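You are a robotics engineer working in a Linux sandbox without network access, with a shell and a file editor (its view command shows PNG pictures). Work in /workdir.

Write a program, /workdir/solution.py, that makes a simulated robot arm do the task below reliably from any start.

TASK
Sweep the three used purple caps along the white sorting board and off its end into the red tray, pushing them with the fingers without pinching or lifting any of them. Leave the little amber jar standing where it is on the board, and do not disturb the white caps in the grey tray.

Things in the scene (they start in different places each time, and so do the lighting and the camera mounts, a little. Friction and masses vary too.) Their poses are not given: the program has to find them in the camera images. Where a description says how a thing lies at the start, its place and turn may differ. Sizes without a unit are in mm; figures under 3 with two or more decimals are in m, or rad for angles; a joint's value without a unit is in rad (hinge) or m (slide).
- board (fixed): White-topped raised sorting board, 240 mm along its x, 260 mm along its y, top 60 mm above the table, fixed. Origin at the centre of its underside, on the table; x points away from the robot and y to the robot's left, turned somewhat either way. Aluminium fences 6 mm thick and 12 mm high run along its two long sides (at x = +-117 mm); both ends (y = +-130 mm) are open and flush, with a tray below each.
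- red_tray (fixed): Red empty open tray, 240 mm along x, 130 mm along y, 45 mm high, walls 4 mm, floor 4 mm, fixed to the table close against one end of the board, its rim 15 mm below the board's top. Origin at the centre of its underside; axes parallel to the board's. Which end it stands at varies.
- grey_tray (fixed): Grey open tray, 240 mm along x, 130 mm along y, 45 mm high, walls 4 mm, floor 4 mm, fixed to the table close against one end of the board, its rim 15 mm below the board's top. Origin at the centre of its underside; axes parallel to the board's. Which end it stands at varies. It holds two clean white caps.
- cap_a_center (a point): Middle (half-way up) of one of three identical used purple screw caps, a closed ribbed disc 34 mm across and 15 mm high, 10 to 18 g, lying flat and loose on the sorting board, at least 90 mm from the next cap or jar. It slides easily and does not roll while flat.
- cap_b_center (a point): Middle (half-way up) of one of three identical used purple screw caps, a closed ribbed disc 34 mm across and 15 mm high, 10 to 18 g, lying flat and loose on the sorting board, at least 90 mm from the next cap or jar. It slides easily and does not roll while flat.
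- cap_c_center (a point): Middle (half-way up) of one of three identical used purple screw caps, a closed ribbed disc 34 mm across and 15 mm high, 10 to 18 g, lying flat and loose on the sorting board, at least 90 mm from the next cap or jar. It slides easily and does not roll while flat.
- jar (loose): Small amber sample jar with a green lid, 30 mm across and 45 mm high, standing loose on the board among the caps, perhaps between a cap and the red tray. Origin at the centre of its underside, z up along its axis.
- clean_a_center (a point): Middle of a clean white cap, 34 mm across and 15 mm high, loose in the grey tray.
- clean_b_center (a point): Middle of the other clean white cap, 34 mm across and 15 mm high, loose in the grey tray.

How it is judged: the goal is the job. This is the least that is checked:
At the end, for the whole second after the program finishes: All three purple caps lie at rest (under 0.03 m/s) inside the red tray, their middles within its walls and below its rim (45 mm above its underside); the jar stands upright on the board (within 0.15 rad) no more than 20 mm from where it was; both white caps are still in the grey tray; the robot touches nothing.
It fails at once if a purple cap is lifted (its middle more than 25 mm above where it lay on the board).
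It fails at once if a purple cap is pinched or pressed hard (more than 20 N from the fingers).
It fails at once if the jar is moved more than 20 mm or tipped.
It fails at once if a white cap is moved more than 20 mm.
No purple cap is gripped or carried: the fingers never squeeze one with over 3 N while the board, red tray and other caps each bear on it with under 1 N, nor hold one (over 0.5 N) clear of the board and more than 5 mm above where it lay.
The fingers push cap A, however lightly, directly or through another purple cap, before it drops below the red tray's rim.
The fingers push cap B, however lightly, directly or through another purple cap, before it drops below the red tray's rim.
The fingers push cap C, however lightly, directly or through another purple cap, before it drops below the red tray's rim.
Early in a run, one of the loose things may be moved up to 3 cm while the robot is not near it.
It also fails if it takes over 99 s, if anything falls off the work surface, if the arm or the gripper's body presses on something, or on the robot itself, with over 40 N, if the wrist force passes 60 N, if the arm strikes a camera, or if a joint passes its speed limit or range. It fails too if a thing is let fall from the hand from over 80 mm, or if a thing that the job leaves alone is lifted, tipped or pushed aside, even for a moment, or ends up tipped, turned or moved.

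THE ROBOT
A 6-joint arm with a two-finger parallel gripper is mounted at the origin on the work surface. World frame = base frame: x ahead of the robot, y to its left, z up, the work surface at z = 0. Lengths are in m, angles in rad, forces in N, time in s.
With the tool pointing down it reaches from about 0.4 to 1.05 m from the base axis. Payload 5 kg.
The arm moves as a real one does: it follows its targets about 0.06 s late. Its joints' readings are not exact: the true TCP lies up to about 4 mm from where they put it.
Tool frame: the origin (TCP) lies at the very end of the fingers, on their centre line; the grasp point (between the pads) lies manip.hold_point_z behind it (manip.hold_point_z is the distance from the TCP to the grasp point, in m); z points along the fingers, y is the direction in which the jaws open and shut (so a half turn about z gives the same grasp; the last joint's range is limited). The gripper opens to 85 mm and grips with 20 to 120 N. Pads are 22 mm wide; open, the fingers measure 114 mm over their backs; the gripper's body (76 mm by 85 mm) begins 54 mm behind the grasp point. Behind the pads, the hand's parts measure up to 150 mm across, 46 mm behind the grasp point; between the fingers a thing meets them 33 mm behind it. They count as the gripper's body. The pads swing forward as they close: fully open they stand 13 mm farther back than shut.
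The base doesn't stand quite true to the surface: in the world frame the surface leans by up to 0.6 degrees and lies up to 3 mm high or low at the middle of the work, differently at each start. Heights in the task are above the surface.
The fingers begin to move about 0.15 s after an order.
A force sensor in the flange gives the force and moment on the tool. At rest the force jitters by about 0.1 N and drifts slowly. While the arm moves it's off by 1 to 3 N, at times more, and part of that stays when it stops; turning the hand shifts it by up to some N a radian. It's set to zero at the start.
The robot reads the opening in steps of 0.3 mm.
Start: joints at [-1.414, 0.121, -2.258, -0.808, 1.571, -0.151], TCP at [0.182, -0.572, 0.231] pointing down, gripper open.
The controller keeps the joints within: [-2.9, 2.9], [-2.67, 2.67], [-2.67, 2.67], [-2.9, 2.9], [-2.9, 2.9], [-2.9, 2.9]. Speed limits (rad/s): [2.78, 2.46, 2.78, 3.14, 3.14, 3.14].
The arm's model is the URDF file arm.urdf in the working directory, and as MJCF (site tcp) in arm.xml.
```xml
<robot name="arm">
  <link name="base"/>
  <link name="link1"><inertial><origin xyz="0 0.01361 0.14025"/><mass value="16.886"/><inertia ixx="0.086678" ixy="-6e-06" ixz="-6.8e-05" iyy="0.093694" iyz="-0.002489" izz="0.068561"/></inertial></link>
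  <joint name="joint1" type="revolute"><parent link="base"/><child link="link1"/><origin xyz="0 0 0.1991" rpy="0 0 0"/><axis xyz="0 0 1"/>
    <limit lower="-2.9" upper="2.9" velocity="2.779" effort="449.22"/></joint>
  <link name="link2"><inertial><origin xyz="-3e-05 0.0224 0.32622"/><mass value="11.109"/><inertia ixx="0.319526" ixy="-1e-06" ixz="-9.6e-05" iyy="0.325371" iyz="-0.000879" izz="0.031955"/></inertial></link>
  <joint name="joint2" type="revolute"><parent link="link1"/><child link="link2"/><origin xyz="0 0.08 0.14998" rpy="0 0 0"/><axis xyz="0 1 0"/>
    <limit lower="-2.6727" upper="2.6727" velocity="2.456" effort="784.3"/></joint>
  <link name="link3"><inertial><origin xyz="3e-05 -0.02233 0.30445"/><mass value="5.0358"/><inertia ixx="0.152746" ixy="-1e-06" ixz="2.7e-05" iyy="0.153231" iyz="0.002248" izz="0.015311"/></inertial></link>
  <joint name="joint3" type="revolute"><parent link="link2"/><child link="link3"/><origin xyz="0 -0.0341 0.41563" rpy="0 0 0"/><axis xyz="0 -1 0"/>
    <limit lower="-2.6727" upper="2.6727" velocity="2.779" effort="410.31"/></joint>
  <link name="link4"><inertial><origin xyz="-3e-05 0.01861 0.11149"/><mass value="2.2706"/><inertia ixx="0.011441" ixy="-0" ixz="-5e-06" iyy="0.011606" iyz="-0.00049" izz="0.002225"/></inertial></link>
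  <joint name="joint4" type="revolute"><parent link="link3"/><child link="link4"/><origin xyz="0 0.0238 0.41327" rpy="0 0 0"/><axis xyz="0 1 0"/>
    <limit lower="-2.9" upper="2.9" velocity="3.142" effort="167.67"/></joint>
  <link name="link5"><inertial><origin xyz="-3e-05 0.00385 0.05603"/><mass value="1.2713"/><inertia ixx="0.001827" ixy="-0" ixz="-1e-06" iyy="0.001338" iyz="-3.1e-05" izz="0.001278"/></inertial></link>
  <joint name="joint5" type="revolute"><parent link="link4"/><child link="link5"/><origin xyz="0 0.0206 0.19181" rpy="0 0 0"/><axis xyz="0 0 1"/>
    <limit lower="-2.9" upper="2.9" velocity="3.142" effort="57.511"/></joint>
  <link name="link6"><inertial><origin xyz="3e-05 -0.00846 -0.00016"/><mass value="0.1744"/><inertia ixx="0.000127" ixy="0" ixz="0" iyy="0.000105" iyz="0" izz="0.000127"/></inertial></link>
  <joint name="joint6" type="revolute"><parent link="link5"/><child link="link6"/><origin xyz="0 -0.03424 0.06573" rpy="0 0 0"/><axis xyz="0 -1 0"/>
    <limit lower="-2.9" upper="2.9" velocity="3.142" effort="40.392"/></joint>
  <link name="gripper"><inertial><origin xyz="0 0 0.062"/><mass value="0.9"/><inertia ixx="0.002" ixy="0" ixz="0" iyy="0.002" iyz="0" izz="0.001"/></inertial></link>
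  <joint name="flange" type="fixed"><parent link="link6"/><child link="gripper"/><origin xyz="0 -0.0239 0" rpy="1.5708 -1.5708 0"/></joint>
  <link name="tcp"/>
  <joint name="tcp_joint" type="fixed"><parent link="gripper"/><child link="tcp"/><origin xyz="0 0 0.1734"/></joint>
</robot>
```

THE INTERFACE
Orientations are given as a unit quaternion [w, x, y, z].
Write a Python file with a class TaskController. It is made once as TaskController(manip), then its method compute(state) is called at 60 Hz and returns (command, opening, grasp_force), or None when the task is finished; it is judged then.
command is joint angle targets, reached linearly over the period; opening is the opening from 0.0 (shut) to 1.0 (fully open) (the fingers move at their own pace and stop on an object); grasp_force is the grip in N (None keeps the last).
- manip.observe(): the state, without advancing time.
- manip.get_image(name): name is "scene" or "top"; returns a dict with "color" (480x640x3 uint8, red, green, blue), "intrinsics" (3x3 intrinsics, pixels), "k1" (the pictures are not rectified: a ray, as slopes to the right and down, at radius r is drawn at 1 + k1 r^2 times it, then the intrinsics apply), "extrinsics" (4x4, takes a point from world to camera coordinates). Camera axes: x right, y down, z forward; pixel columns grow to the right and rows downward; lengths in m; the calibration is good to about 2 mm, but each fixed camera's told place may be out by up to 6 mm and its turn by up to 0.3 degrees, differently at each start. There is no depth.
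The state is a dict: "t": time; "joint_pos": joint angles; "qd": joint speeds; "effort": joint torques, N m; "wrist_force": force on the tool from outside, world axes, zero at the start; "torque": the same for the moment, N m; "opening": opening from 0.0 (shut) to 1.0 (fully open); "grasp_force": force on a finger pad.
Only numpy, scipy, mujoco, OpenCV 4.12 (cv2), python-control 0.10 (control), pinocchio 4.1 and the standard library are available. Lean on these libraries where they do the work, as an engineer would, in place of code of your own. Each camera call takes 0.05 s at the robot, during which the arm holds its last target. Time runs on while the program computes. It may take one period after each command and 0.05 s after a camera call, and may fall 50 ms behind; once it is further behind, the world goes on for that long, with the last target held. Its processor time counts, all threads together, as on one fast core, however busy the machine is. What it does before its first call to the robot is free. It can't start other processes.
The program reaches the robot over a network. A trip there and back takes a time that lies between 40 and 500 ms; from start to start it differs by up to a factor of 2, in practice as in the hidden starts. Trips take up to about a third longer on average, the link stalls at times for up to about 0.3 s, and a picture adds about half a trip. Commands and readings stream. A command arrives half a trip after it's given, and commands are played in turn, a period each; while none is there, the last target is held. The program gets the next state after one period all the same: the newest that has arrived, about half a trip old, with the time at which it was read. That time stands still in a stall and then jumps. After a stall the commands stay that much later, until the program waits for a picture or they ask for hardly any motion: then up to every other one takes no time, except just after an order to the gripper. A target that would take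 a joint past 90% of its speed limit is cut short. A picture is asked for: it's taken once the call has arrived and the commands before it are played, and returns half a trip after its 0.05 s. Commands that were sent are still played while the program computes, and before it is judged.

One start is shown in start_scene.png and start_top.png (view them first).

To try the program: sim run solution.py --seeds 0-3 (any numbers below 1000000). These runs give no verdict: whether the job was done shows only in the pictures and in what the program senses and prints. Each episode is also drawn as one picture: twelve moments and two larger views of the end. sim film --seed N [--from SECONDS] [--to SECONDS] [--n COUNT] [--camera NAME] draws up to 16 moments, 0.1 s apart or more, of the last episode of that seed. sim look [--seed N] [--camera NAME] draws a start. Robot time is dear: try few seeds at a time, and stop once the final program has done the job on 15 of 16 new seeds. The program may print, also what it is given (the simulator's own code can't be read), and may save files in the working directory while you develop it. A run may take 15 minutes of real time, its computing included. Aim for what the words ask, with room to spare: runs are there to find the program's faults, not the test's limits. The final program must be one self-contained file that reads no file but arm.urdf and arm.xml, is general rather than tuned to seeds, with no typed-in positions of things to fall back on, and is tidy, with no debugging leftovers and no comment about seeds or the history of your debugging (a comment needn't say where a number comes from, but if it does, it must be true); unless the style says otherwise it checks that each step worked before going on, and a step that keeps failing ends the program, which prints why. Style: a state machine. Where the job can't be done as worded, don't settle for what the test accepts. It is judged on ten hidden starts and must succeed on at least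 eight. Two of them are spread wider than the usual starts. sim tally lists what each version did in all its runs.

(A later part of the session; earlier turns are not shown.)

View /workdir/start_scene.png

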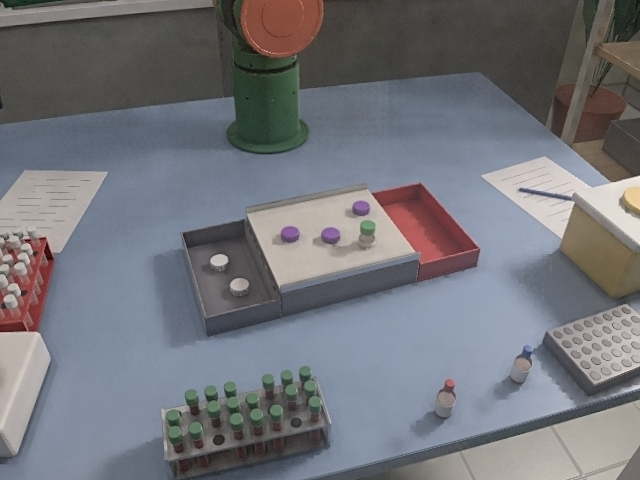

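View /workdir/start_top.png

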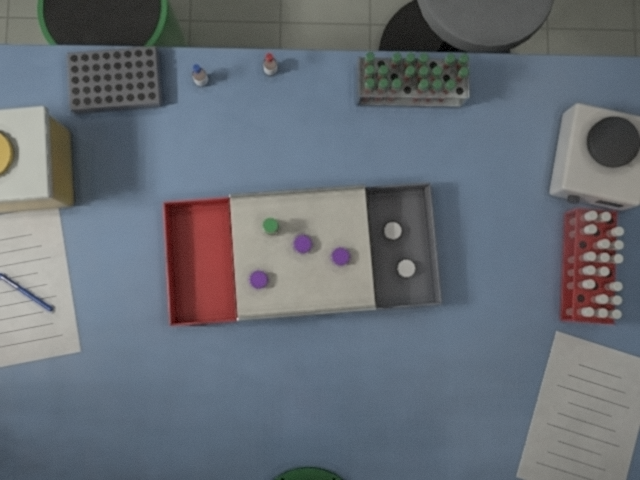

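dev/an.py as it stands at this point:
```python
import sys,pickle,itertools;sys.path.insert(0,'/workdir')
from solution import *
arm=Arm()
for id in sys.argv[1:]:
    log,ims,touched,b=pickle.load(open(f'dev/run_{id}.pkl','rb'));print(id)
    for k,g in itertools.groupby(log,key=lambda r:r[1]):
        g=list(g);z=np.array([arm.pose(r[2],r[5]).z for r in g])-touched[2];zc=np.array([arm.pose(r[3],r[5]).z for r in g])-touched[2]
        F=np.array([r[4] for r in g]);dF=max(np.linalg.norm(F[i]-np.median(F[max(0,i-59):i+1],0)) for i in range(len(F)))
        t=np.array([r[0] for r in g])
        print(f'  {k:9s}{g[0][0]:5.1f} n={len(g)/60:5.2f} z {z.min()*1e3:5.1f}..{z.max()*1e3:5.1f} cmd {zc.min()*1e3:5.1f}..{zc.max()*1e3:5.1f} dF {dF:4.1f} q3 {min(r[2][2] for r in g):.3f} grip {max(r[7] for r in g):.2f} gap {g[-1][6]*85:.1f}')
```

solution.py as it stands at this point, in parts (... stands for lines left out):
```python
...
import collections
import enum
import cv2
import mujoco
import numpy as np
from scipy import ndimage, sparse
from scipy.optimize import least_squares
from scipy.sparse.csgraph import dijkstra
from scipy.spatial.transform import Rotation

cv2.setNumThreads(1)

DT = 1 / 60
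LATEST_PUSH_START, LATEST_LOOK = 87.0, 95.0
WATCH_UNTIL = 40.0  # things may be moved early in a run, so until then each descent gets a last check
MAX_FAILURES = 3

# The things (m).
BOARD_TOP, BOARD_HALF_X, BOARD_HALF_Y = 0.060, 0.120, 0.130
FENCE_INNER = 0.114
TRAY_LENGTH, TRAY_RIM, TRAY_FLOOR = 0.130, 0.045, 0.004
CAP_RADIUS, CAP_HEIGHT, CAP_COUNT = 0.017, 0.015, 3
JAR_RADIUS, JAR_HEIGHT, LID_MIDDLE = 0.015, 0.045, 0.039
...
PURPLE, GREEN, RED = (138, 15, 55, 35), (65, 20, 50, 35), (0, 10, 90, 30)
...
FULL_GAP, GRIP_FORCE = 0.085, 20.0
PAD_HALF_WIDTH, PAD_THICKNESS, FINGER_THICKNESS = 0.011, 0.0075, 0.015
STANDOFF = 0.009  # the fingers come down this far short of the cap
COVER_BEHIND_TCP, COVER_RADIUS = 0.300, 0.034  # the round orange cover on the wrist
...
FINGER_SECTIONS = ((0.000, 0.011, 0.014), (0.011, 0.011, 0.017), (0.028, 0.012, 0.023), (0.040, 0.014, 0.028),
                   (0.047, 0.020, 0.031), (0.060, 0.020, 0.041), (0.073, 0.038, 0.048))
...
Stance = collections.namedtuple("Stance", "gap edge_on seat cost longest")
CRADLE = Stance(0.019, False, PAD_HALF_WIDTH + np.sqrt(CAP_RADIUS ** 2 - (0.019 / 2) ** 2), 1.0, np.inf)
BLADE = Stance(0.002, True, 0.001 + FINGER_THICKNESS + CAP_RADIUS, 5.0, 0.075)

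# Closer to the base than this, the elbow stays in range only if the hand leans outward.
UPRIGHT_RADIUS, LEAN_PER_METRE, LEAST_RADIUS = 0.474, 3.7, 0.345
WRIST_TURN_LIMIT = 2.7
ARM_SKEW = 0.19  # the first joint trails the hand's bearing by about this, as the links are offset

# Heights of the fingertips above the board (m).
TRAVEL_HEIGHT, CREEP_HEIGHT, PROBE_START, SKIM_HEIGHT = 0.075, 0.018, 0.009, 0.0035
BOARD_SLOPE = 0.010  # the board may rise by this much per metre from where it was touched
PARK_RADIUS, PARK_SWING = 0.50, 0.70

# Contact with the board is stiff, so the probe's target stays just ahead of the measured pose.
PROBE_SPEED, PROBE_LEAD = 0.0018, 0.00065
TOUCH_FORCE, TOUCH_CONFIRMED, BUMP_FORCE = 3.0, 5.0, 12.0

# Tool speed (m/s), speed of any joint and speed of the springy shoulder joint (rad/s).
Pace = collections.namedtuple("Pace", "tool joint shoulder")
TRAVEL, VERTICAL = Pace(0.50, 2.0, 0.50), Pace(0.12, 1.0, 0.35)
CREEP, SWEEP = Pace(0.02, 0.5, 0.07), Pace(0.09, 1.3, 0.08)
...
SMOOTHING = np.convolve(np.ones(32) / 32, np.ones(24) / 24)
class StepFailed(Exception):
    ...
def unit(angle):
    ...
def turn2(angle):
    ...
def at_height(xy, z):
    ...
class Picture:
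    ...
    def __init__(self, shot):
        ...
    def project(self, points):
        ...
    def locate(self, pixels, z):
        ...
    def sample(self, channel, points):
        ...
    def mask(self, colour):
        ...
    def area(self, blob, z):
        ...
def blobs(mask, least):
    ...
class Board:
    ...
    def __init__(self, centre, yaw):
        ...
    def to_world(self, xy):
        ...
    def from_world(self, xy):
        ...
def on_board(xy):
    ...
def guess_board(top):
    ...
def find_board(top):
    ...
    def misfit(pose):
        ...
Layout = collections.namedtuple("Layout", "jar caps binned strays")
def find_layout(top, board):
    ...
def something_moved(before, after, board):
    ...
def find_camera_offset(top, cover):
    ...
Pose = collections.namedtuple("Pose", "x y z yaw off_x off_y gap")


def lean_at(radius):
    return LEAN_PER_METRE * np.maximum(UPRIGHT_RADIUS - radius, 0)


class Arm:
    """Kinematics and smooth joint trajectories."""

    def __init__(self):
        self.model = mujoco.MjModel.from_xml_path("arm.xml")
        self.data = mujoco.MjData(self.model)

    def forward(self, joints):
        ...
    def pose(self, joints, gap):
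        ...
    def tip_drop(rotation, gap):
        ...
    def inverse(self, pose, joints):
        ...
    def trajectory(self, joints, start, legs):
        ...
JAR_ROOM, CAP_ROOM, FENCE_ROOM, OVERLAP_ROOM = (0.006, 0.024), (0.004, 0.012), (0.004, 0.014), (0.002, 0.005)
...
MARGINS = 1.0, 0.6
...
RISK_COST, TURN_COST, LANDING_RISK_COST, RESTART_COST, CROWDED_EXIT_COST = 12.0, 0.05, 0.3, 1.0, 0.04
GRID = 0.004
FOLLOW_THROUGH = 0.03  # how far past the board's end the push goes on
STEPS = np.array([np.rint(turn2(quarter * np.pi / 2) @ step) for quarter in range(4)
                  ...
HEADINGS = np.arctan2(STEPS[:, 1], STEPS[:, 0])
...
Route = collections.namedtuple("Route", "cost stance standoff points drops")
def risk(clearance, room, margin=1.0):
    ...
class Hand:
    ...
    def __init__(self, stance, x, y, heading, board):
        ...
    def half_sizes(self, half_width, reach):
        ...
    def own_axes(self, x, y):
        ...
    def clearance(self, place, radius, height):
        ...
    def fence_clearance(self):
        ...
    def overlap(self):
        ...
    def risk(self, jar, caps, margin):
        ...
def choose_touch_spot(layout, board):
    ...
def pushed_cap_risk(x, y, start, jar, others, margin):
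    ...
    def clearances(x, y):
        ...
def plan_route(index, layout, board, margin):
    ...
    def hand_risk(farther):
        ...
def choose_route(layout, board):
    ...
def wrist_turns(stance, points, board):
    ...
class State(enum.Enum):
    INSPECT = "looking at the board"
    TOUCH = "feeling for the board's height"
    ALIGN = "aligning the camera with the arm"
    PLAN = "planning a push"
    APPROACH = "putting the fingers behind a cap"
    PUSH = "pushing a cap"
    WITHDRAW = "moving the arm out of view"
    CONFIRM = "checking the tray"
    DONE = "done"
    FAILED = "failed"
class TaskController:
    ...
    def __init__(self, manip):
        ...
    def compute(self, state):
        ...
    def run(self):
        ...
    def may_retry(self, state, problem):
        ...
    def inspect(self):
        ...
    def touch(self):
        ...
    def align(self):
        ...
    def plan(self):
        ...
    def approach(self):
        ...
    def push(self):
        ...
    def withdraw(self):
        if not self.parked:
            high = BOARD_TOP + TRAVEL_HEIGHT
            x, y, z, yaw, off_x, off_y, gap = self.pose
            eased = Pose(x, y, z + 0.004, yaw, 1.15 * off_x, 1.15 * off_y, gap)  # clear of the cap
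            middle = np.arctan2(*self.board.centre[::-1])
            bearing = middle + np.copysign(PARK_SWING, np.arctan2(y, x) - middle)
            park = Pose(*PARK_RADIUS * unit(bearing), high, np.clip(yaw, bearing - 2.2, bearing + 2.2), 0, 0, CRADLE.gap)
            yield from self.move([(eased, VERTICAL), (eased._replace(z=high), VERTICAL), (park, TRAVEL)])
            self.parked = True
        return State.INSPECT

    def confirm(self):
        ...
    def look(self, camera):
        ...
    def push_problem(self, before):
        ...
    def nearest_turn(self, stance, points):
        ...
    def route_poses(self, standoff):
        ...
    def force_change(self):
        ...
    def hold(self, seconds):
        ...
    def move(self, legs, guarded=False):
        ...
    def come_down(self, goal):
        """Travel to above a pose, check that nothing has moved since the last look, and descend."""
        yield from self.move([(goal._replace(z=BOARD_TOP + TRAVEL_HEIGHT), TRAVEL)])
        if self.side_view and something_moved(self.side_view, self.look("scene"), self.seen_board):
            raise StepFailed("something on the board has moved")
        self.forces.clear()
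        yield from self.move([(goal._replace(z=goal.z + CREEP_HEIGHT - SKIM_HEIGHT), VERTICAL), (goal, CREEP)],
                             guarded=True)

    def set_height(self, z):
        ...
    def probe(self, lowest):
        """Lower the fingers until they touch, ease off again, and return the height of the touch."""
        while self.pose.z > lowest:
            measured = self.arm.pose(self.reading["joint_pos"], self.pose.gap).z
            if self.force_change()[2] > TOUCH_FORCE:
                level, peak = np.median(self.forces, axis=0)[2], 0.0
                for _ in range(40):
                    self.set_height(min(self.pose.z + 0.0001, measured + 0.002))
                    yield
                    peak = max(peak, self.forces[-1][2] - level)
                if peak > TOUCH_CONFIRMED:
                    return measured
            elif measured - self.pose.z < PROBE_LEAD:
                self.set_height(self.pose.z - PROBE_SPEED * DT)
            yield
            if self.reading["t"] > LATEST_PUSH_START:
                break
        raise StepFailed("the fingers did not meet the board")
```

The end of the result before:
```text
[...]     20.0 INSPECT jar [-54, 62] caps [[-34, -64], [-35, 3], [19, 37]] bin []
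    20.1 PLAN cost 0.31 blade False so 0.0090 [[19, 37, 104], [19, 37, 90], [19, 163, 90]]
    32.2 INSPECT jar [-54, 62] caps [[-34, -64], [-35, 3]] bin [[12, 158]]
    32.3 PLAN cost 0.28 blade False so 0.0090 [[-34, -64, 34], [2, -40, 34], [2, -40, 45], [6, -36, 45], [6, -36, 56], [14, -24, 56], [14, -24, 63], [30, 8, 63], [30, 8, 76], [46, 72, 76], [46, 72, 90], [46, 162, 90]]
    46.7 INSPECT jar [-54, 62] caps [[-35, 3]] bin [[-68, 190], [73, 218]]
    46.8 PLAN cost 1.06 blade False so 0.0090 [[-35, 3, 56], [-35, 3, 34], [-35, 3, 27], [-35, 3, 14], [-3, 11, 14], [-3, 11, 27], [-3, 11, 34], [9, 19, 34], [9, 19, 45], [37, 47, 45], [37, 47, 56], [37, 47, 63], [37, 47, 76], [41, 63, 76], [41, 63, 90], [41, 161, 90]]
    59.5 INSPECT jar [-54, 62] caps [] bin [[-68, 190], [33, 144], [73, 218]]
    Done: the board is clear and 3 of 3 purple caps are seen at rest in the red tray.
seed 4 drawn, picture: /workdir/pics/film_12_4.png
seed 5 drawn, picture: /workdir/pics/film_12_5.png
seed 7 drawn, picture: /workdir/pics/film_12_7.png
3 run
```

```bash
cd /workdir; python dev/an.py 53978 53289 87439 23035| grep -E "^[0-9]|TOUCH|PUSH|APPR"; python - <<'E'
import pickle,sys;sys.path.insert(0,'.')
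from solution import *
arm=Arm();log=pickle.load(open('dev/run_53978.pkl','rb'))[0]
g=[r for r in log if r[1] in('TOUCH','ALIGN')][-100:]
for r in g[::3]:print(round(r[0],2),round(arm.pose(r[3],.019).z*1e3,2),round(arm.pose(r[2],.019).z*1e3,2),r[4].round(1))
E
```

View /workdir/pics/film_12_7.png

```text
53978
  TOUCH      0.0 n=14.23 z  -0.1..171.4 cmd  -0.6..171.2 dF 28.7 q3 -2.456 grip 13.68 gap 18.9
  APPROACH  21.4 n= 4.15 z   8.6.. 75.4 cmd   5.0.. 75.5 dF  5.4 q3 -2.578 grip 0.00 gap 18.9
  PUSH      26.4 n= 3.65 z   3.4..  8.3 cmd   3.7..  5.0 dF  2.6 q3 -2.229 grip 0.11 gap 18.9
  APPROACH  33.8 n= 3.68 z   8.7.. 75.1 cmd   4.0.. 75.3 dF  6.2 q3 -2.567 grip 0.00 gap 2.1
  PUSH      38.3 n= 1.77 z   3.8..  8.9 cmd   4.0..  4.4 dF  2.4 q3 -2.384 grip 0.04 gap 2.1
  APPROACH  43.1 n= 4.12 z   8.6.. 75.6 cmd   5.4.. 75.4 dF  5.0 q3 -2.620 grip 0.00 gap 18.9
  PUSH      47.2 n= 4.35 z   3.6..  8.6 cmd   3.7..  5.4 dF  2.5 q3 -2.367 grip 0.04 gap 18.9
53289
  TOUCH      0.0 n=16.18 z  -0.1..174.6 cmd  -0.6..174.6 dF 23.6 q3 -2.543 grip 9.90 gap 18.9
  APPROACH  22.6 n= 3.98 z   6.0.. 79.1 cmd   4.3.. 78.9 dF  7.1 q3 -2.591 grip 0.00 gap 18.9
  PUSH      27.3 n= 4.07 z   3.5..  5.7 cmd   3.6..  4.7 dF  3.3 q3 -2.421 grip 0.03 gap 18.9
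  APPROACH  35.2 n= 3.97 z   6.3.. 79.3 cmd   4.3.. 79.2 dF  4.8 q3 -2.569 grip 0.00 gap 18.9
  PUSH      39.8 n= 4.08 z   3.5..  6.1 cmd   3.7..  4.7 dF  2.3 q3 -2.204 grip 0.04 gap 18.9
  APPROACH  46.8 n= 4.03 z   6.7.. 79.5 cmd   4.9.. 79.1 dF  5.2 q3 -2.581 grip 0.00 gap 18.9
  PUSH      50.8 n= 4.23 z   3.7..  6.7 cmd   3.7..  4.9 dF  2.3 q3 -2.264 grip 0.03 gap 18.9
87439
  TOUCH      0.0 n=14.95 z  -0.2..171.5 cmd  -0.5..171.3 dF  6.7 q3 -2.643 grip 4.54 gap 18.9
  APPROACH  22.0 n= 4.40 z   5.8.. 78.5 cmd   4.3.. 75.7 dF  6.7 q3 -2.632 grip 0.00 gap 18.9
  PUSH      27.1 n= 2.85 z   4.1..  5.6 cmd   4.3..  5.3 dF  2.9 q3 -2.634 grip 0.04 gap 18.9
  APPROACH  33.9 n= 3.88 z   7.6.. 76.6 cmd   4.8.. 75.8 dF  6.6 q3 -2.575 grip 0.00 gap 18.9
  PUSH      38.5 n= 5.88 z   3.1..  7.3 cmd   3.9..  5.3 dF  3.0 q3 -2.642 grip 0.06 gap 18.9
  APPROACH  47.7 n= 3.82 z   7.4.. 76.4 cmd   4.7.. 75.7 dF  4.6 q3 -2.579 grip 0.00 gap 18.9
  PUSH      51.5 n= 5.67 z   3.2..  7.1 cmd   4.0..  5.3 dF  3.7 q3 -2.642 grip 0.03 gap 18.9
23035
  TOUCH      0.0 n=17.40 z  -0.4..177.9 cmd  -0.6..177.5 dF 15.0 q3 -2.643 grip 8.18 gap 18.9
  APPROACH  23.9 n= 3.85 z   6.6.. 82.2 cmd   5.0.. 81.5 dF  4.1 q3 -2.575 grip 0.00 gap 2.1
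  PUSH      28.3 n= 1.73 z   4.4..  6.6 cmd   4.9..  5.0 dF  2.5 q3 -2.417 grip 0.05 gap 2.1
  APPROACH  33.9 n= 3.72 z   6.7.. 82.2 cmd   4.9.. 81.5 dF  3.8 q3 -2.567 grip 0.00 gap 2.1
  PUSH      38.3 n= 1.40 z   5.0..  6.3 cmd   4.9..  5.1 dF  2.2 q3 -2.415 grip 0.09 gap 2.1
  APPROACH  42.7 n= 4.23 z   5.4.. 82.8 cmd   4.3.. 81.6 dF  4.7 q3 -2.626 grip 0.00 gap 2.1
  PUSH      47.0 n= 2.42 z   3.1..  5.2 cmd   3.7..  4.3 dF  2.1 q3 -2.631 grip 0.14 gap 2.1
  APPROACH  52.8 n= 4.27 z   4.5.. 83.3 cmd   3.7.. 81.6 dF  4.5 q3 -2.642 grip 0.00 gap 2.1
  PUSH      57.1 n= 1.65 z   3.8..  4.5 cmd   3.7..  4.2 dF  2.4 q3 -2.639 grip 0.06 gap 2.1
  APPROACH  62.0 n= 4.10 z   6.9.. 82.8 cmd   5.3.. 81.7 dF  5.8 q3 -2.619 grip 0.00 gap 2.1
  PUSH      66.0 n= 1.73 z   4.5..  6.7 cmd   4.8..  5.3 dF  2.2 q3 -2.499 grip 0.06 gap 2.1
  APPROACH  71.0 n= 4.05 z   6.2.. 82.2 cmd   4.8.. 81.5 dF  5.1 q3 -2.605 grip 0.00 gap 2.1
  PUSH      75.1 n= 1.73 z   4.6..  6.0 cmd   4.6..  4.8 dF  2.3 q3 -2.507 grip 0.06 gap 2.1
  APPROACH  79.9 n= 3.93 z   6.5.. 82.0 cmd   4.5.. 81.4 dF  4.6 q3 -2.583 grip 0.00 gap 2.1
  PUSH      83.9 n= 1.72 z   4.6..  6.2 cmd   4.5..  4.7 dF  1.7 q3 -2.511 grip 0.03 gap 2.1
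14.8 60.36 61.18 [ 4.6 -1.3  0.3]
14.85 60.36 61.13 [ 4.2 -1.5  0.4]
14.91 60.33 60.98 [ 4.4 -1.4 -0.3]
14.95 60.24 60.83 [ 4.4 -1.5  0. ]
14.99 60.15 60.67 [ 4.3 -1.3  0.1]
15.03 60.06 60.52 [ 4.4 -1.6 -0. ]
15.08 59.97 60.37 [ 4.4 -2.2  0.1]
15.15 59.88 60.23 [ 4.4 -2.1 -0.1]
15.2 59.79 60.2 [ 4.5 -2.2  0.2]
15.25 59.7 60.2 [ 4.5 -1.8 -0.1]
15.3 59.61 60.2 [ 4.6 -1.7 -0.3]
15.35 59.52 60.19 [ 4.6 -2.4  0. ]
15.4 59.52 60.2 [ 4.5 -2.2 -0. ]
15.45 59.52 60.21 [ 4.5 -1.8  0.4]
15.5 59.52 60.28 [ 4.4 -1.9 -0.1]
15.53 59.52 60.3 [ 4.6 -2.1  0. ]
15.57 59.52 60.28 [ 4.6 -1.9 -0.1]
15.66 59.46 60.09 [ 4.5 -2.1 -0. ]
15.7 59.37 59.97 [ 4.2 -1.7  0.2]
15.73 59.28 59.9 [ 3.6 -1.6  1.7]
15.78 59.45 59.83 [-2.   0.1  9. ]
15.83 59.75 59.79 [-10.3   2.4  17.9]
15.88 60.05 59.78 [-13.4   2.9  21.1]
15.95 60.35 59.78 [-13.6   3.2  20.9]
15.98 60.65 59.78 [-13.4   3.4  21.1]
15.98 60.95 59.78 [-13.4   3.4  21.1]
16.09 61.25 59.77 [-13.5   3.4  20.9]
16.16 61.55 59.77 [-13.4   3.5  21. ]
16.21 61.85 59.78 [-13.8   3.3  19.7]
16.26 61.86 59.76 [-15.9   4.   23. ]
16.3 61.86 59.75 [-18.9   4.7  26.5]
16.35 61.86 59.74 [-20.4   4.9  27.7]
16.41 61.86 59.74 [-20.3   5.3  27.8]
16.44 61.86 59.75 [-19.4   4.9  25.3]
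```

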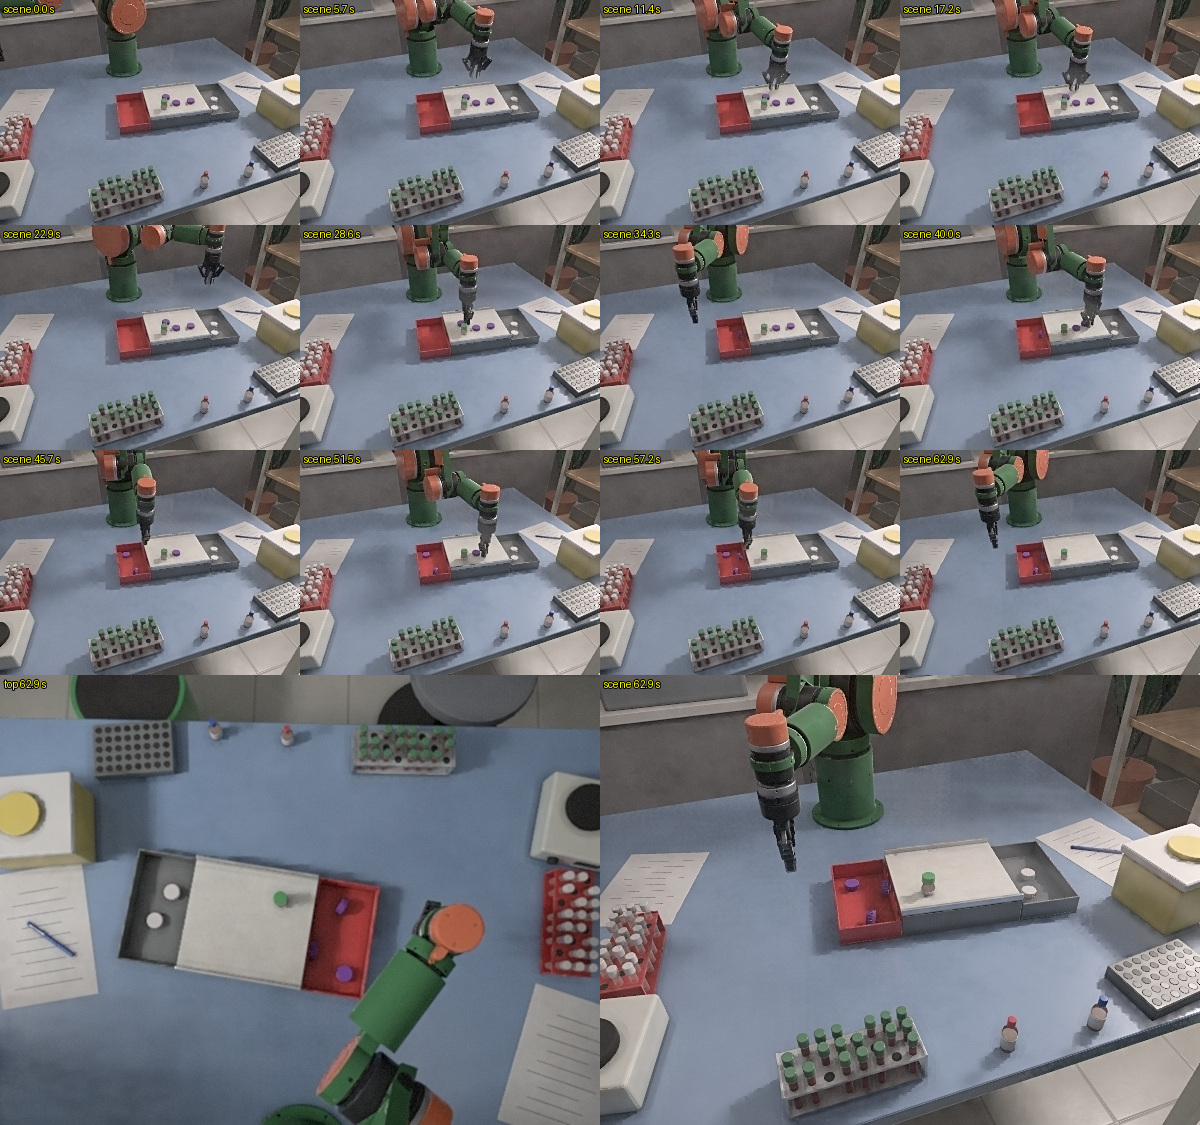

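```bash
cd /workdir; python - <<'E'
s=open('solution.py').read()
def rep(a,b,n=1):
    global s
    assert s.count(a)==n,(a,s.count(a)); s=s.replace(a,b)
rep("0.0018, 0.00065","0.0015, 0.0005")
rep("0.50, 0.70","0.50, 0.82")
rep("0.018, 0.009, 0.0035","0.018, 0.010, 0.0035")
rep("87.0, 95.0","85.0, 95.0")
rep('''class Arm:
''','''def travel_legs(start, goal):
    """Legs that swing round the base, where a straight line would pass too close to it."""
    first, last = np.array(start), np.array(goal)
    for pose in first, last:
        pose[:2] = np.hypot(pose[0], pose[1]), np.arctan2(pose[1], pose[0])
    return [(Pose(*radius * unit(bearing), *rest), TRAVEL) for radius, bearing, *rest in np.linspace(first, last, 9)[1:]]


class Arm:
''')
rep('''            yield from self.move([(eased, VERTICAL), (eased._replace(z=high), VERTICAL), (park, TRAVEL)])''','''            lifted = eased._replace(z=max(high, eased.z))
            yield from self.move([(eased, VERTICAL), (lifted, VERTICAL)] + travel_legs(lifted, park))''')
rep("self.move([(goal._replace(z=BOARD_TOP + TRAVEL_HEIGHT), TRAVEL)])","self.move(travel_legs(self.pose, goal._replace(z=BOARD_TOP + TRAVEL_HEIGHT)))")
rep("self.set_height(min(self.pose.z + 0.0001, measured + 0.002))","self.set_height(min(self.pose.z + 0.0002, measured + 0.002))")
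rep("BOARD_SLOPE = 0.010  # the board may rise by this much per metre from where it was touched","BOARD_SLOPE = 0.010  # the board may rise this steeply from where it was touched")
open('solution.py','w').write(s)
E
awk 'length>120{print FILENAME": "FNR": "length}' solution.py; sed -n '/^class State/,$p' solution.py; cat solution.py dev/tail.py > dev/logged.py; sim run dev/logged.py --seeds 100-105 | cut -c1-260
```

```text
solution.py: 128: 121
solution.py: 278: 121
solution.py: 660: 121
solution.py: 679: 121
class State(enum.Enum):
    INSPECT = "looking at the board"
    TOUCH = "feeling for the board's height"
    ALIGN = "aligning the camera with the arm"
    PLAN = "planning a push"
    APPROACH = "putting the fingers behind a cap"
    PUSH = "pushing a cap"
    WITHDRAW = "moving the arm out of view"
    CONFIRM = "checking the tray"
    DONE = "done"
    FAILED = "failed"


class TaskController:
    """Each state's handler yields once per control period and returns the next state."""

    def __init__(self, manip):
        self.manip = manip
        self.arm = Arm()
        self.handlers = {State.INSPECT: self.inspect, State.TOUCH: self.touch, State.ALIGN: self.align,
                         State.PLAN: self.plan, State.APPROACH: self.approach, State.PUSH: self.push,
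                         State.WITHDRAW: self.withdraw, State.CONFIRM: self.confirm}
        self.failures = collections.Counter()
        self.forces = collections.deque(maxlen=60)
        self.reading = self.joints = self.pose = None
        self.parked = True
        self.seen_board = None  # as the top camera has it
        self.board = None  # as the arm has it
        self.aligned = False
        self.touched = None  # the point of the board's top that the fingers touched
        self.layout = self.side_view = self.route = None
        self.pushed = False
        self.machine = self.run()

    def compute(self, state):
        self.reading = state
        self.forces.append(np.array(state["wrist_force"]))
        if self.joints is None:
            self.joints = np.array(state["joint_pos"])
            self.pose = self.arm.pose(self.joints, CRADLE.gap)
        try:
            next(self.machine)
        except StopIteration:
            return None
        return self.joints, self.pose.gap / FULL_GAP, GRIP_FORCE

    def run(self):
        state = State.INSPECT
        while state not in (State.DONE, State.FAILED):
            try:
                state = yield from self.handlers[state]()
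            except StepFailed as problem:
                state = State.WITHDRAW if self.may_retry(state, problem) else State.FAILED
        if not self.parked and self.failures[State.WITHDRAW] == 0:
            yield from self.withdraw()

    def may_retry(self, state, problem):
        self.failures[state] += 1
        retry = self.failures[state] < MAX_FAILURES and self.reading["t"] < LATEST_LOOK
        print(f"{'Trying again' if retry else 'Giving up'} after {state.value}: {problem}.")
        return retry

    # ---- states

    def inspect(self):
        yield from self.hold(0.05)
        self.side_view = self.look("scene") if self.reading["t"] < WATCH_UNTIL else None
        top = self.look("top")
        if self.seen_board is None:
            self.board = self.seen_board = find_board(top)
        before, self.layout = self.layout, find_layout(top, self.seen_board)
        if self.layout.strays:
            print("Giving up: a purple cap lies off the board and outside the red tray.")
            return State.FAILED
        if self.pushed:
            self.pushed = False
            problem = self.push_problem(before)
            if problem and not self.may_retry(State.PUSH, problem):
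                return State.FAILED
        elif before is None and len(self.layout.caps) != CAP_COUNT:
            count, self.layout = len(self.layout.caps), None
            raise StepFailed(f"{count} purple caps are seen on the board instead of {CAP_COUNT}")
        if not self.layout.caps:
            return State.CONFIRM
        return State.PLAN if self.aligned else State.TOUCH

    def touch(self):
        spot = choose_touch_spot(self.layout, self.board)
        x, y = self.board.to_world(spot)
        yaw = self.board.yaw + self.nearest_turn(CRADLE, np.array([[*spot, 0.0]]))
        yield from self.come_down(Pose(x, y, BOARD_TOP + PROBE_START, yaw, 0, 0, CRADLE.gap))
        self.touched = np.array([x, y, (yield from self.probe(lowest=BOARD_TOP - PROBE_START - 0.002))])
        return State.ALIGN

    def align(self):
        top = self.look("top")
        position, rotation = self.arm.forward(self.manip.observe()["joint_pos"])
        offset = find_camera_offset(top, position - COVER_BEHIND_TCP * rotation[:, 2])
        self.board, self.aligned = Board(self.seen_board.centre - offset, self.seen_board.yaw), True
        yield
        return State.WITHDRAW

    def plan(self):
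        if self.reading["t"] > LATEST_PUSH_START:
            print(f"Giving up: time is short with {len(self.layout.caps)} purple cap(s) still on the board.")
            return State.FAILED
        self.route = choose_route(self.layout, self.board)
        yield
        return State.APPROACH

    def approach(self):
        yield from self.come_down(self.route_poses(self.route.standoff)[0])
        return State.PUSH

    def push(self):
        yield from self.move([(pose, SWEEP) for pose in self.route_poses(0)], guarded=True)
        self.pushed = True
        return State.WITHDRAW

    def withdraw(self):
        if not self.parked:
            high = BOARD_TOP + TRAVEL_HEIGHT
            x, y, z, yaw, off_x, off_y, gap = self.pose
            eased = Pose(x, y, z + 0.004, yaw, 1.15 * off_x, 1.15 * off_y, gap)  # clear of the cap
            middle = np.arctan2(*self.board.centre[::-1])
            bearing = middle + np.copysign(PARK_SWING, np.arctan2(y, x) - middle)
            park = Pose(*PARK_RADIUS * unit(bearing), high, np.clip(yaw, bearing - 2.2, bearing + 2.2), 0, 0, CRADLE.gap)
            lifted = eased._replace(z=max(high, eased.z))
            yield from self.move([(eased, VERTICAL), (lifted, VERTICAL)] + travel_legs(lifted, park))
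            self.parked = True
        return State.INSPECT

    def confirm(self):
        """With the board clear, wait until the caps are seen lying still in the tray."""
        while True:
            yield from self.hold(0.4)
            before, self.layout = self.layout, find_layout(self.look("top"), self.seen_board)
            binned = self.layout.binned
            if self.layout.caps or self.layout.strays or not binned:
                raise StepFailed("the caps are not all in the red tray")
            if len(binned) == len(before.binned) and all(
                    np.linalg.norm(np.array(before.binned) - cap, axis=1).min() < 0.002 for cap in binned):
                break
            if self.reading["t"] > LATEST_LOOK:
                raise StepFailed("a cap is still rolling in the red tray")
        print(f"Done: the board is clear and {len(binned)} of {CAP_COUNT} purple caps are seen at rest in the red tray.")
        return State.DONE

    # ---- checks and motions

    def look(self, camera):
        return Picture(self.manip.get_image(camera))

    def push_problem(self, before):
        """What is wrong with the outcome of the last push, if anything."""
        if np.linalg.norm(self.layout.jar - before.jar) > 0.005:
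            return "the jar has moved"
        if self.route.drops:
            return "the cap is still on the board" if len(self.layout.caps) >= len(before.caps) else None
        arrived = any(np.linalg.norm(cap - self.route.points[-1, :2]) < 0.012 for cap in self.layout.caps)
        return None if arrived else "the cap is not where it was pushed to"

    def nearest_turn(self, stance, points):
        """Of the usable angles from heading to yaw, the one that turns the hand least from where it is."""
        turns = wrist_turns(stance, points, self.board)
        if not turns:
            raise StepFailed("the wrist cannot turn far enough")
        return min(turns, key=lambda turn: abs(points[0, 2] + self.board.yaw + turn - self.pose.yaw))

    def route_poses(self, standoff):
        """The route as poses of the hand, skimming the board behind the cap."""
        stance, points = self.route.stance, self.route.points
        places, turn = self.board.to_world(points[:, :2]), self.nearest_turn(stance, points)
        heights = self.touched[2] + SKIM_HEIGHT + BOARD_SLOPE * np.linalg.norm(places - self.touched[:2], axis=1)
        offset = -(stance.seat + standoff) * unit(-turn)
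        return [Pose(x, y, z, heading + self.board.yaw + turn, *offset, stance.gap)
                for (x, y), z, heading in zip(places, heights, points[:, 2])]

    def force_change(self):
        """The wrist force less its recent level, which takes out the sensor's slow drift."""
        return self.forces[-1] - np.median(self.forces, axis=0)

    def hold(self, seconds):
        for _ in range(round(seconds / DT)):
            yield

    def move(self, legs, guarded=False):
        self.parked = False
        for self.joints, self.pose in self.arm.trajectory(self.joints, self.pose, legs):
            yield
            if guarded and np.linalg.norm(self.force_change()) > BUMP_FORCE:
                if self.touched is not None and self.force_change()[2] > BUMP_FORCE / 2:
                    self.touched[2] += 0.001
                raise StepFailed("the fingers met something solid")

    def come_down(self, goal):
        """Travel to above a pose, check that nothing has moved since the last look, and descend."""
        yield from self.move(travel_legs(self.pose, goal._replace(z=BOARD_TOP + TRAVEL_HEIGHT)))
        if self.side_view and something_moved(self.side_view, self.look("scene"), self.seen_board):
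            raise StepFailed("something on the board has moved")
        self.forces.clear()
        yield from self.move([(goal._replace(z=goal.z + CREEP_HEIGHT - SKIM_HEIGHT), VERTICAL), (goal, CREEP)],
                             guarded=True)

    def set_height(self, z):
        self.pose = self.pose._replace(z=z)
        self.joints = self.arm.inverse(self.pose, self.joints)

    def probe(self, lowest):
        """Lower the fingers until they touch, ease off again, and return the height of the touch."""
        while self.pose.z > lowest:
            measured = self.arm.pose(self.reading["joint_pos"], self.pose.gap).z
            if self.force_change()[2] > TOUCH_FORCE:
                level, peak = np.median(self.forces, axis=0)[2], 0.0
                for _ in range(40):
                    self.set_height(min(self.pose.z + 0.0002, measured + 0.002))
                    yield
                    peak = max(peak, self.forces[-1][2] - level)
                if peak > TOUCH_CONFIRMED:
                    return measured
            elif measured - self.pose.z < PROBE_LEAD:
                self.set_height(self.pose.z - PROBE_SPEED * DT)
            yield
            if self.reading["t"] > LATEST_PUSH_START:
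                break
        raise StepFailed("the fingers did not meet the board")
seed 100: ran (63.85 s, 0.87 s of it while the program computed)
  peaks (forces smoothed over 0.04 s; joint_speed as a share of its limit): {'wrist_N': 8.48, 'joint_speed': 0.58}
  printed:
    0.0 INSPECT jar [-54, 62] caps [[63, -63], [21, 89], [-6, -84]] bin []
    22.5 ALIGN board [597, 26] 6.05 off [-3.2 -7.2] touch [625.1  21.3  55.9] id 15710
    25.7 INSPECT jar [-54, 62] caps [[63, -63], [21, 89], [-6, -84]] bin []
    25.8 PLAN cost 0.12 blade False so 0.0090 [[21, 89, 124], [13, 101, 124], [13, 101, 117], [-16, 160, 117]]
    36.6 INSPECT jar [-54, 62] caps [[63, -63], [-6, -84]] bin [[-3, 182]]
    36.6 PLAN cost 0.20 blade False so 0.0090 [[63, -63, 90], [63, 163, 90]]
    49.0 INSPECT jar [-54, 62] caps [[-6, -84]] bin [[66, 175], [-3, 182]]
    49.1 PLAN cost 0.25 blade False so 0.0090 [[-6, -84, 63], [10, -52, 63], [10, -52, 76], [34, 44, 76], [34, 44, 90], [34, 162, 90]]
    60.5 INSPECT jar [-54, 62] caps [] bin [[30, 178], [64, 175], [-3, 182]]
    Done: the board is clear and 3 of 3 purple caps are seen at rest in the red tray.
seed 101: ran (70.6 s, 0.86 s of it while the program computed)
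  peaks (forces smoothed over 0.04 s; joint_speed as a share of its limit): {'wrist_N': 21.57, 'joint_speed': 0.64}
  printed:
    0.0 INSPECT jar [60, 57] caps [[-26, -21], [-12, 48], [41, -45]] bin []
    25.9 ALIGN board [507, 24] 3.19 off [-2.   1.2] touch [576.8 -16.5  56. ] id 23776
    29.1 INSPECT jar [60, 57] caps [[-26, -21], [-12, 47], [41, -45]] bin []
    29.2 PLAN cost 0.24 blade False so 0.0090 [[-26, -21, 104], [-26, -21, 117], [-30, -13, 117], [-30, -13, 124], [-30, -13, 135], [-54, 11, 135], [-54, 11, 124], [-62, 23, 124], [-62, 23, 117], [-66, 31, 117], [-66, 31, 104], [-70, 47, 104], [-70, 47, 90], [
    43.2 INSPECT jar [60, 57] caps [[-12, 47], [41, -45]] bin [[-75, 172]]
    43.3 PLAN cost 0.29 blade False so 0.0090 [[-12, 47, 76], [-12, 47, 90], [-12, 161, 90]]
    53.1 INSPECT jar [60, 57] caps [[41, -45]] bin [[-75, 172], [-16, 182]]
    53.1 PLAN cost 0.27 blade False so 0.0090 [[41, -45, 146], [17, -29, 146], [17, -29, 135], [-7, -5, 135], [-7, -5, 124], [-23, 19, 124], [-23, 19, 117], [-23, 19, 104], [-31, 51, 104], [-31, 51, 90], [-31, 115, 90], [-31, 115, 104], [-43, 160, 104]]
    66.8 INSPECT jar [60, 57] caps [] bin [[-78, 172], [-17, 183], [-45, 201]]
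    Done: the board is clear and 3 of 3 purple caps are seen at rest in the red tray.
seed 102: ran (61.76 s, 0.88 s of it while the program computed)
  peaks (forces smoothed over 0.04 s; joint_speed as a share of its limit): {'wrist_N': 19.74, 'joint_speed': 0.46}
  printed:
    0.0 INSPECT jar [-47, -62] caps [[-20, 15], [39, -21], [70, 100]] bin []
    22.6 ALIGN board [556, 128] 3.04 off [3.3 2.3] touch [539.5  36.8  56.1] id 89341
    25.6 INSPECT jar [-47, -63] caps [[-20, 16], [39, -21], [70, 100]] bin []
    25.7 PLAN cost 0.03 blade False so 0.0090 [[70, 100, 90], [70, 162, 90]]
    36.5 INSPECT jar [-47, -62] caps [[-20, 16], [39, -21]] bin [[66, 171]]
    36.5 PLAN cost 0.19 blade False so 0.0090 [[39, -21, 104], [39, -21, 90], [39, 135, 90], [39, 135, 104], [32, 164, 104]]
    48.7 INSPECT jar [-47, -62] caps [[-20, 16]] bin [[24, 183], [65, 172]]
    48.8 PLAN cost 0.24 blade False so 0.0090 [[-20, 16, 76], [-16, 32, 76], [-16, 32, 90], [-16, 162, 90]]
    58.5 INSPECT jar [-47, -63] caps [] bin [[-19, 186], [24, 183], [65, 172]]
    Done: the board is clear and 3 of 3 purple caps are seen at rest in the red tray.
seed 103: ran (67.33 s, 0.84 s of it while the program computed)
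  peaks (forces smoothed over 0.04 s; joint_speed as a share of its limit): {'wrist_N': 5.52, 'joint_speed': 0.66}
  printed:
    0.0 INSPECT jar [-45, 54] caps [[62, -42], [46, 46], [-6, -32]] bin []
    25.6 ALIGN board [484, -42] 0.18 off [-2.6 10.8] touch [420.7 -87.9  54.4] id 13253
    29.0 INSPECT jar [-45, 54] caps [[62, -42], [46, 46], [-6, -32]] bin []
    29.1 PLAN cost 0.09 blade False so 0.0090 [[46, 46, 90], [46, 164, 90]]
    40.9 INSPECT jar [-45, 54] caps [[62, -42], [-6, -32]] bin [[50, 168]]
    40.9 PLAN cost 0.20 blade False so 0.0090 [[62, -42, 90], [62, 6, 90], [62, 6, 104], [30, 134, 104], [30, 134, 117], [16, 161, 117]]
    52.0 INSPECT jar [-45, 54] caps [[-6, -32]] bin [[54, 176], [18, 198]]
    52.0 PLAN cost 0.23 blade False so 0.0090 [[-6, -32, 45], [26, 0, 45], [26, 0, 56], [34, 12, 56], [34, 12, 63], [38, 20, 63], [38, 20, 76], [66, 132, 76], [66, 132, 63], [66, 132, 56], [83, 157, 56]]
    63.8 INSPECT jar [-45, 54] caps [] bin [[96, 154], [53, 179], [18, 198]]
    Done: the board is clear and 3 of 3 purple caps are seen at rest in the red tray.
seed 104: ran (65.83 s, 0.81 s of it while the program computed)
  peaks (forces smoothed over 0.04 s; joint_speed as a share of its limit): {'wrist_N': 14.13, 'joint_speed': 0.47}
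  printed:
    0.0 INSPECT jar [-60, -53] caps [[67, -23], [0, 10], [15, -88]] bin []
    24.8 ALIGN board [559, -27] 6.10 off [-6.9  2.7] touch [616.1  19.9  56.2] id 50255
    28.0 INSPECT jar [-60, -53] caps [[67, -23], [0, 10], [15, -88]] bin []
    28.1 PLAN cost 0.16 blade False so 0.0090 [[67, -23, 90], [67, 163, 90]]
    40.3 INSPECT jar [-60, -53] caps [[0, 9], [15, -88]] bin [[72, 171]]
    40.3 PLAN cost 0.20 blade False so 0.0090 [[0, 9, 135], [-44, 53, 135], [-44, 53, 124], [-44, 53, 117], [-44, 53, 104], [-71, 163, 104]]
    51.0 INSPECT jar [-60, -53] caps [[15, -88]] bin [[72, 171], [-62, 171]]
    51.0 PLAN cost 0.31 blade False so 0.0090 [[15, -88, 76], [27, -40, 76], [27, -40, 90], [27, 162, 90]]
    62.3 INSPECT jar [-60, -53] caps [] bin [[72, 171], [28, 169], [-62, 171]]
    Done: the board is clear and 3 of 3 purple caps are seen at rest in the red tray.
seed 105: ran (65.89 s, 0.95 s of it while the program computed)
  peaks (forces smoothed over 0.04 s; joint_speed as a share of its limit): {'wrist_N': 24.79, 'joint_speed': 0.64}
  printed:
    0.0 INSPECT jar [-58, -67] caps [[-40, -8], [43, 15], [53, -65]] bin []
    17.6 ALIGN board [625, 1] 3.14 off [4.5 7.8] touch [559.3 -81.3  60.1] id 51170
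    20.6 INSPECT jar [-58, -67] caps [[-40, -8], [42, 15], [53, -65]] bin []
    20.7 PLAN cost 0.12 blade False so 0.0090 [[42, 15, 90], [42, 161, 90]]
    32.1 INSPECT jar [-58, -67] caps [[-40, -8], [53, -65]] bin [[38, 172]]
    32.2 PLAN cost 0.21 blade False so 0.0090 [[53, -65, 90], [53, 83, 90], [53, 83, 76], [72, 160, 76]]
    44.2 INSPECT jar [-58, -67] caps [[-40, -8]] bin [[68, 164], [38, 173]]
    44.2 PLAN cost 1.42 blade True so 0.0090 [[-40, -8, 135], [-72, 24, 135]]
    53.1 INSPECT jar [-58, -67] caps [[-71, 25]] bin [[38, 173], [68, 163]]
    53.2 PLAN cost 0.11 blade False so 0.0090 [[-71, 25, 90], [-71, 163, 90]]
    62.8 INSPECT jar [-58, -67] caps [] bin [[-78, 155], [68, 163], [38, 173]]
    Done: the board is clear and 3 of 3 purple caps are seen at rest in the red tray.
seed 100 drawn, picture: /workdir/pics/film_18_100.png
seed 101 drawn, picture: /workdir/pics/film_18_101.png
seed 102 drawn, picture: /workdir/pics/film_18_102.png
seed 103 drawn, picture: /workdir/pics/film_18_103.png
seed 104 drawn, picture: /workdir/pics/film_18_104.png
seed 105 drawn, picture: /workdir/pics/film_18_105.png
6 run
```

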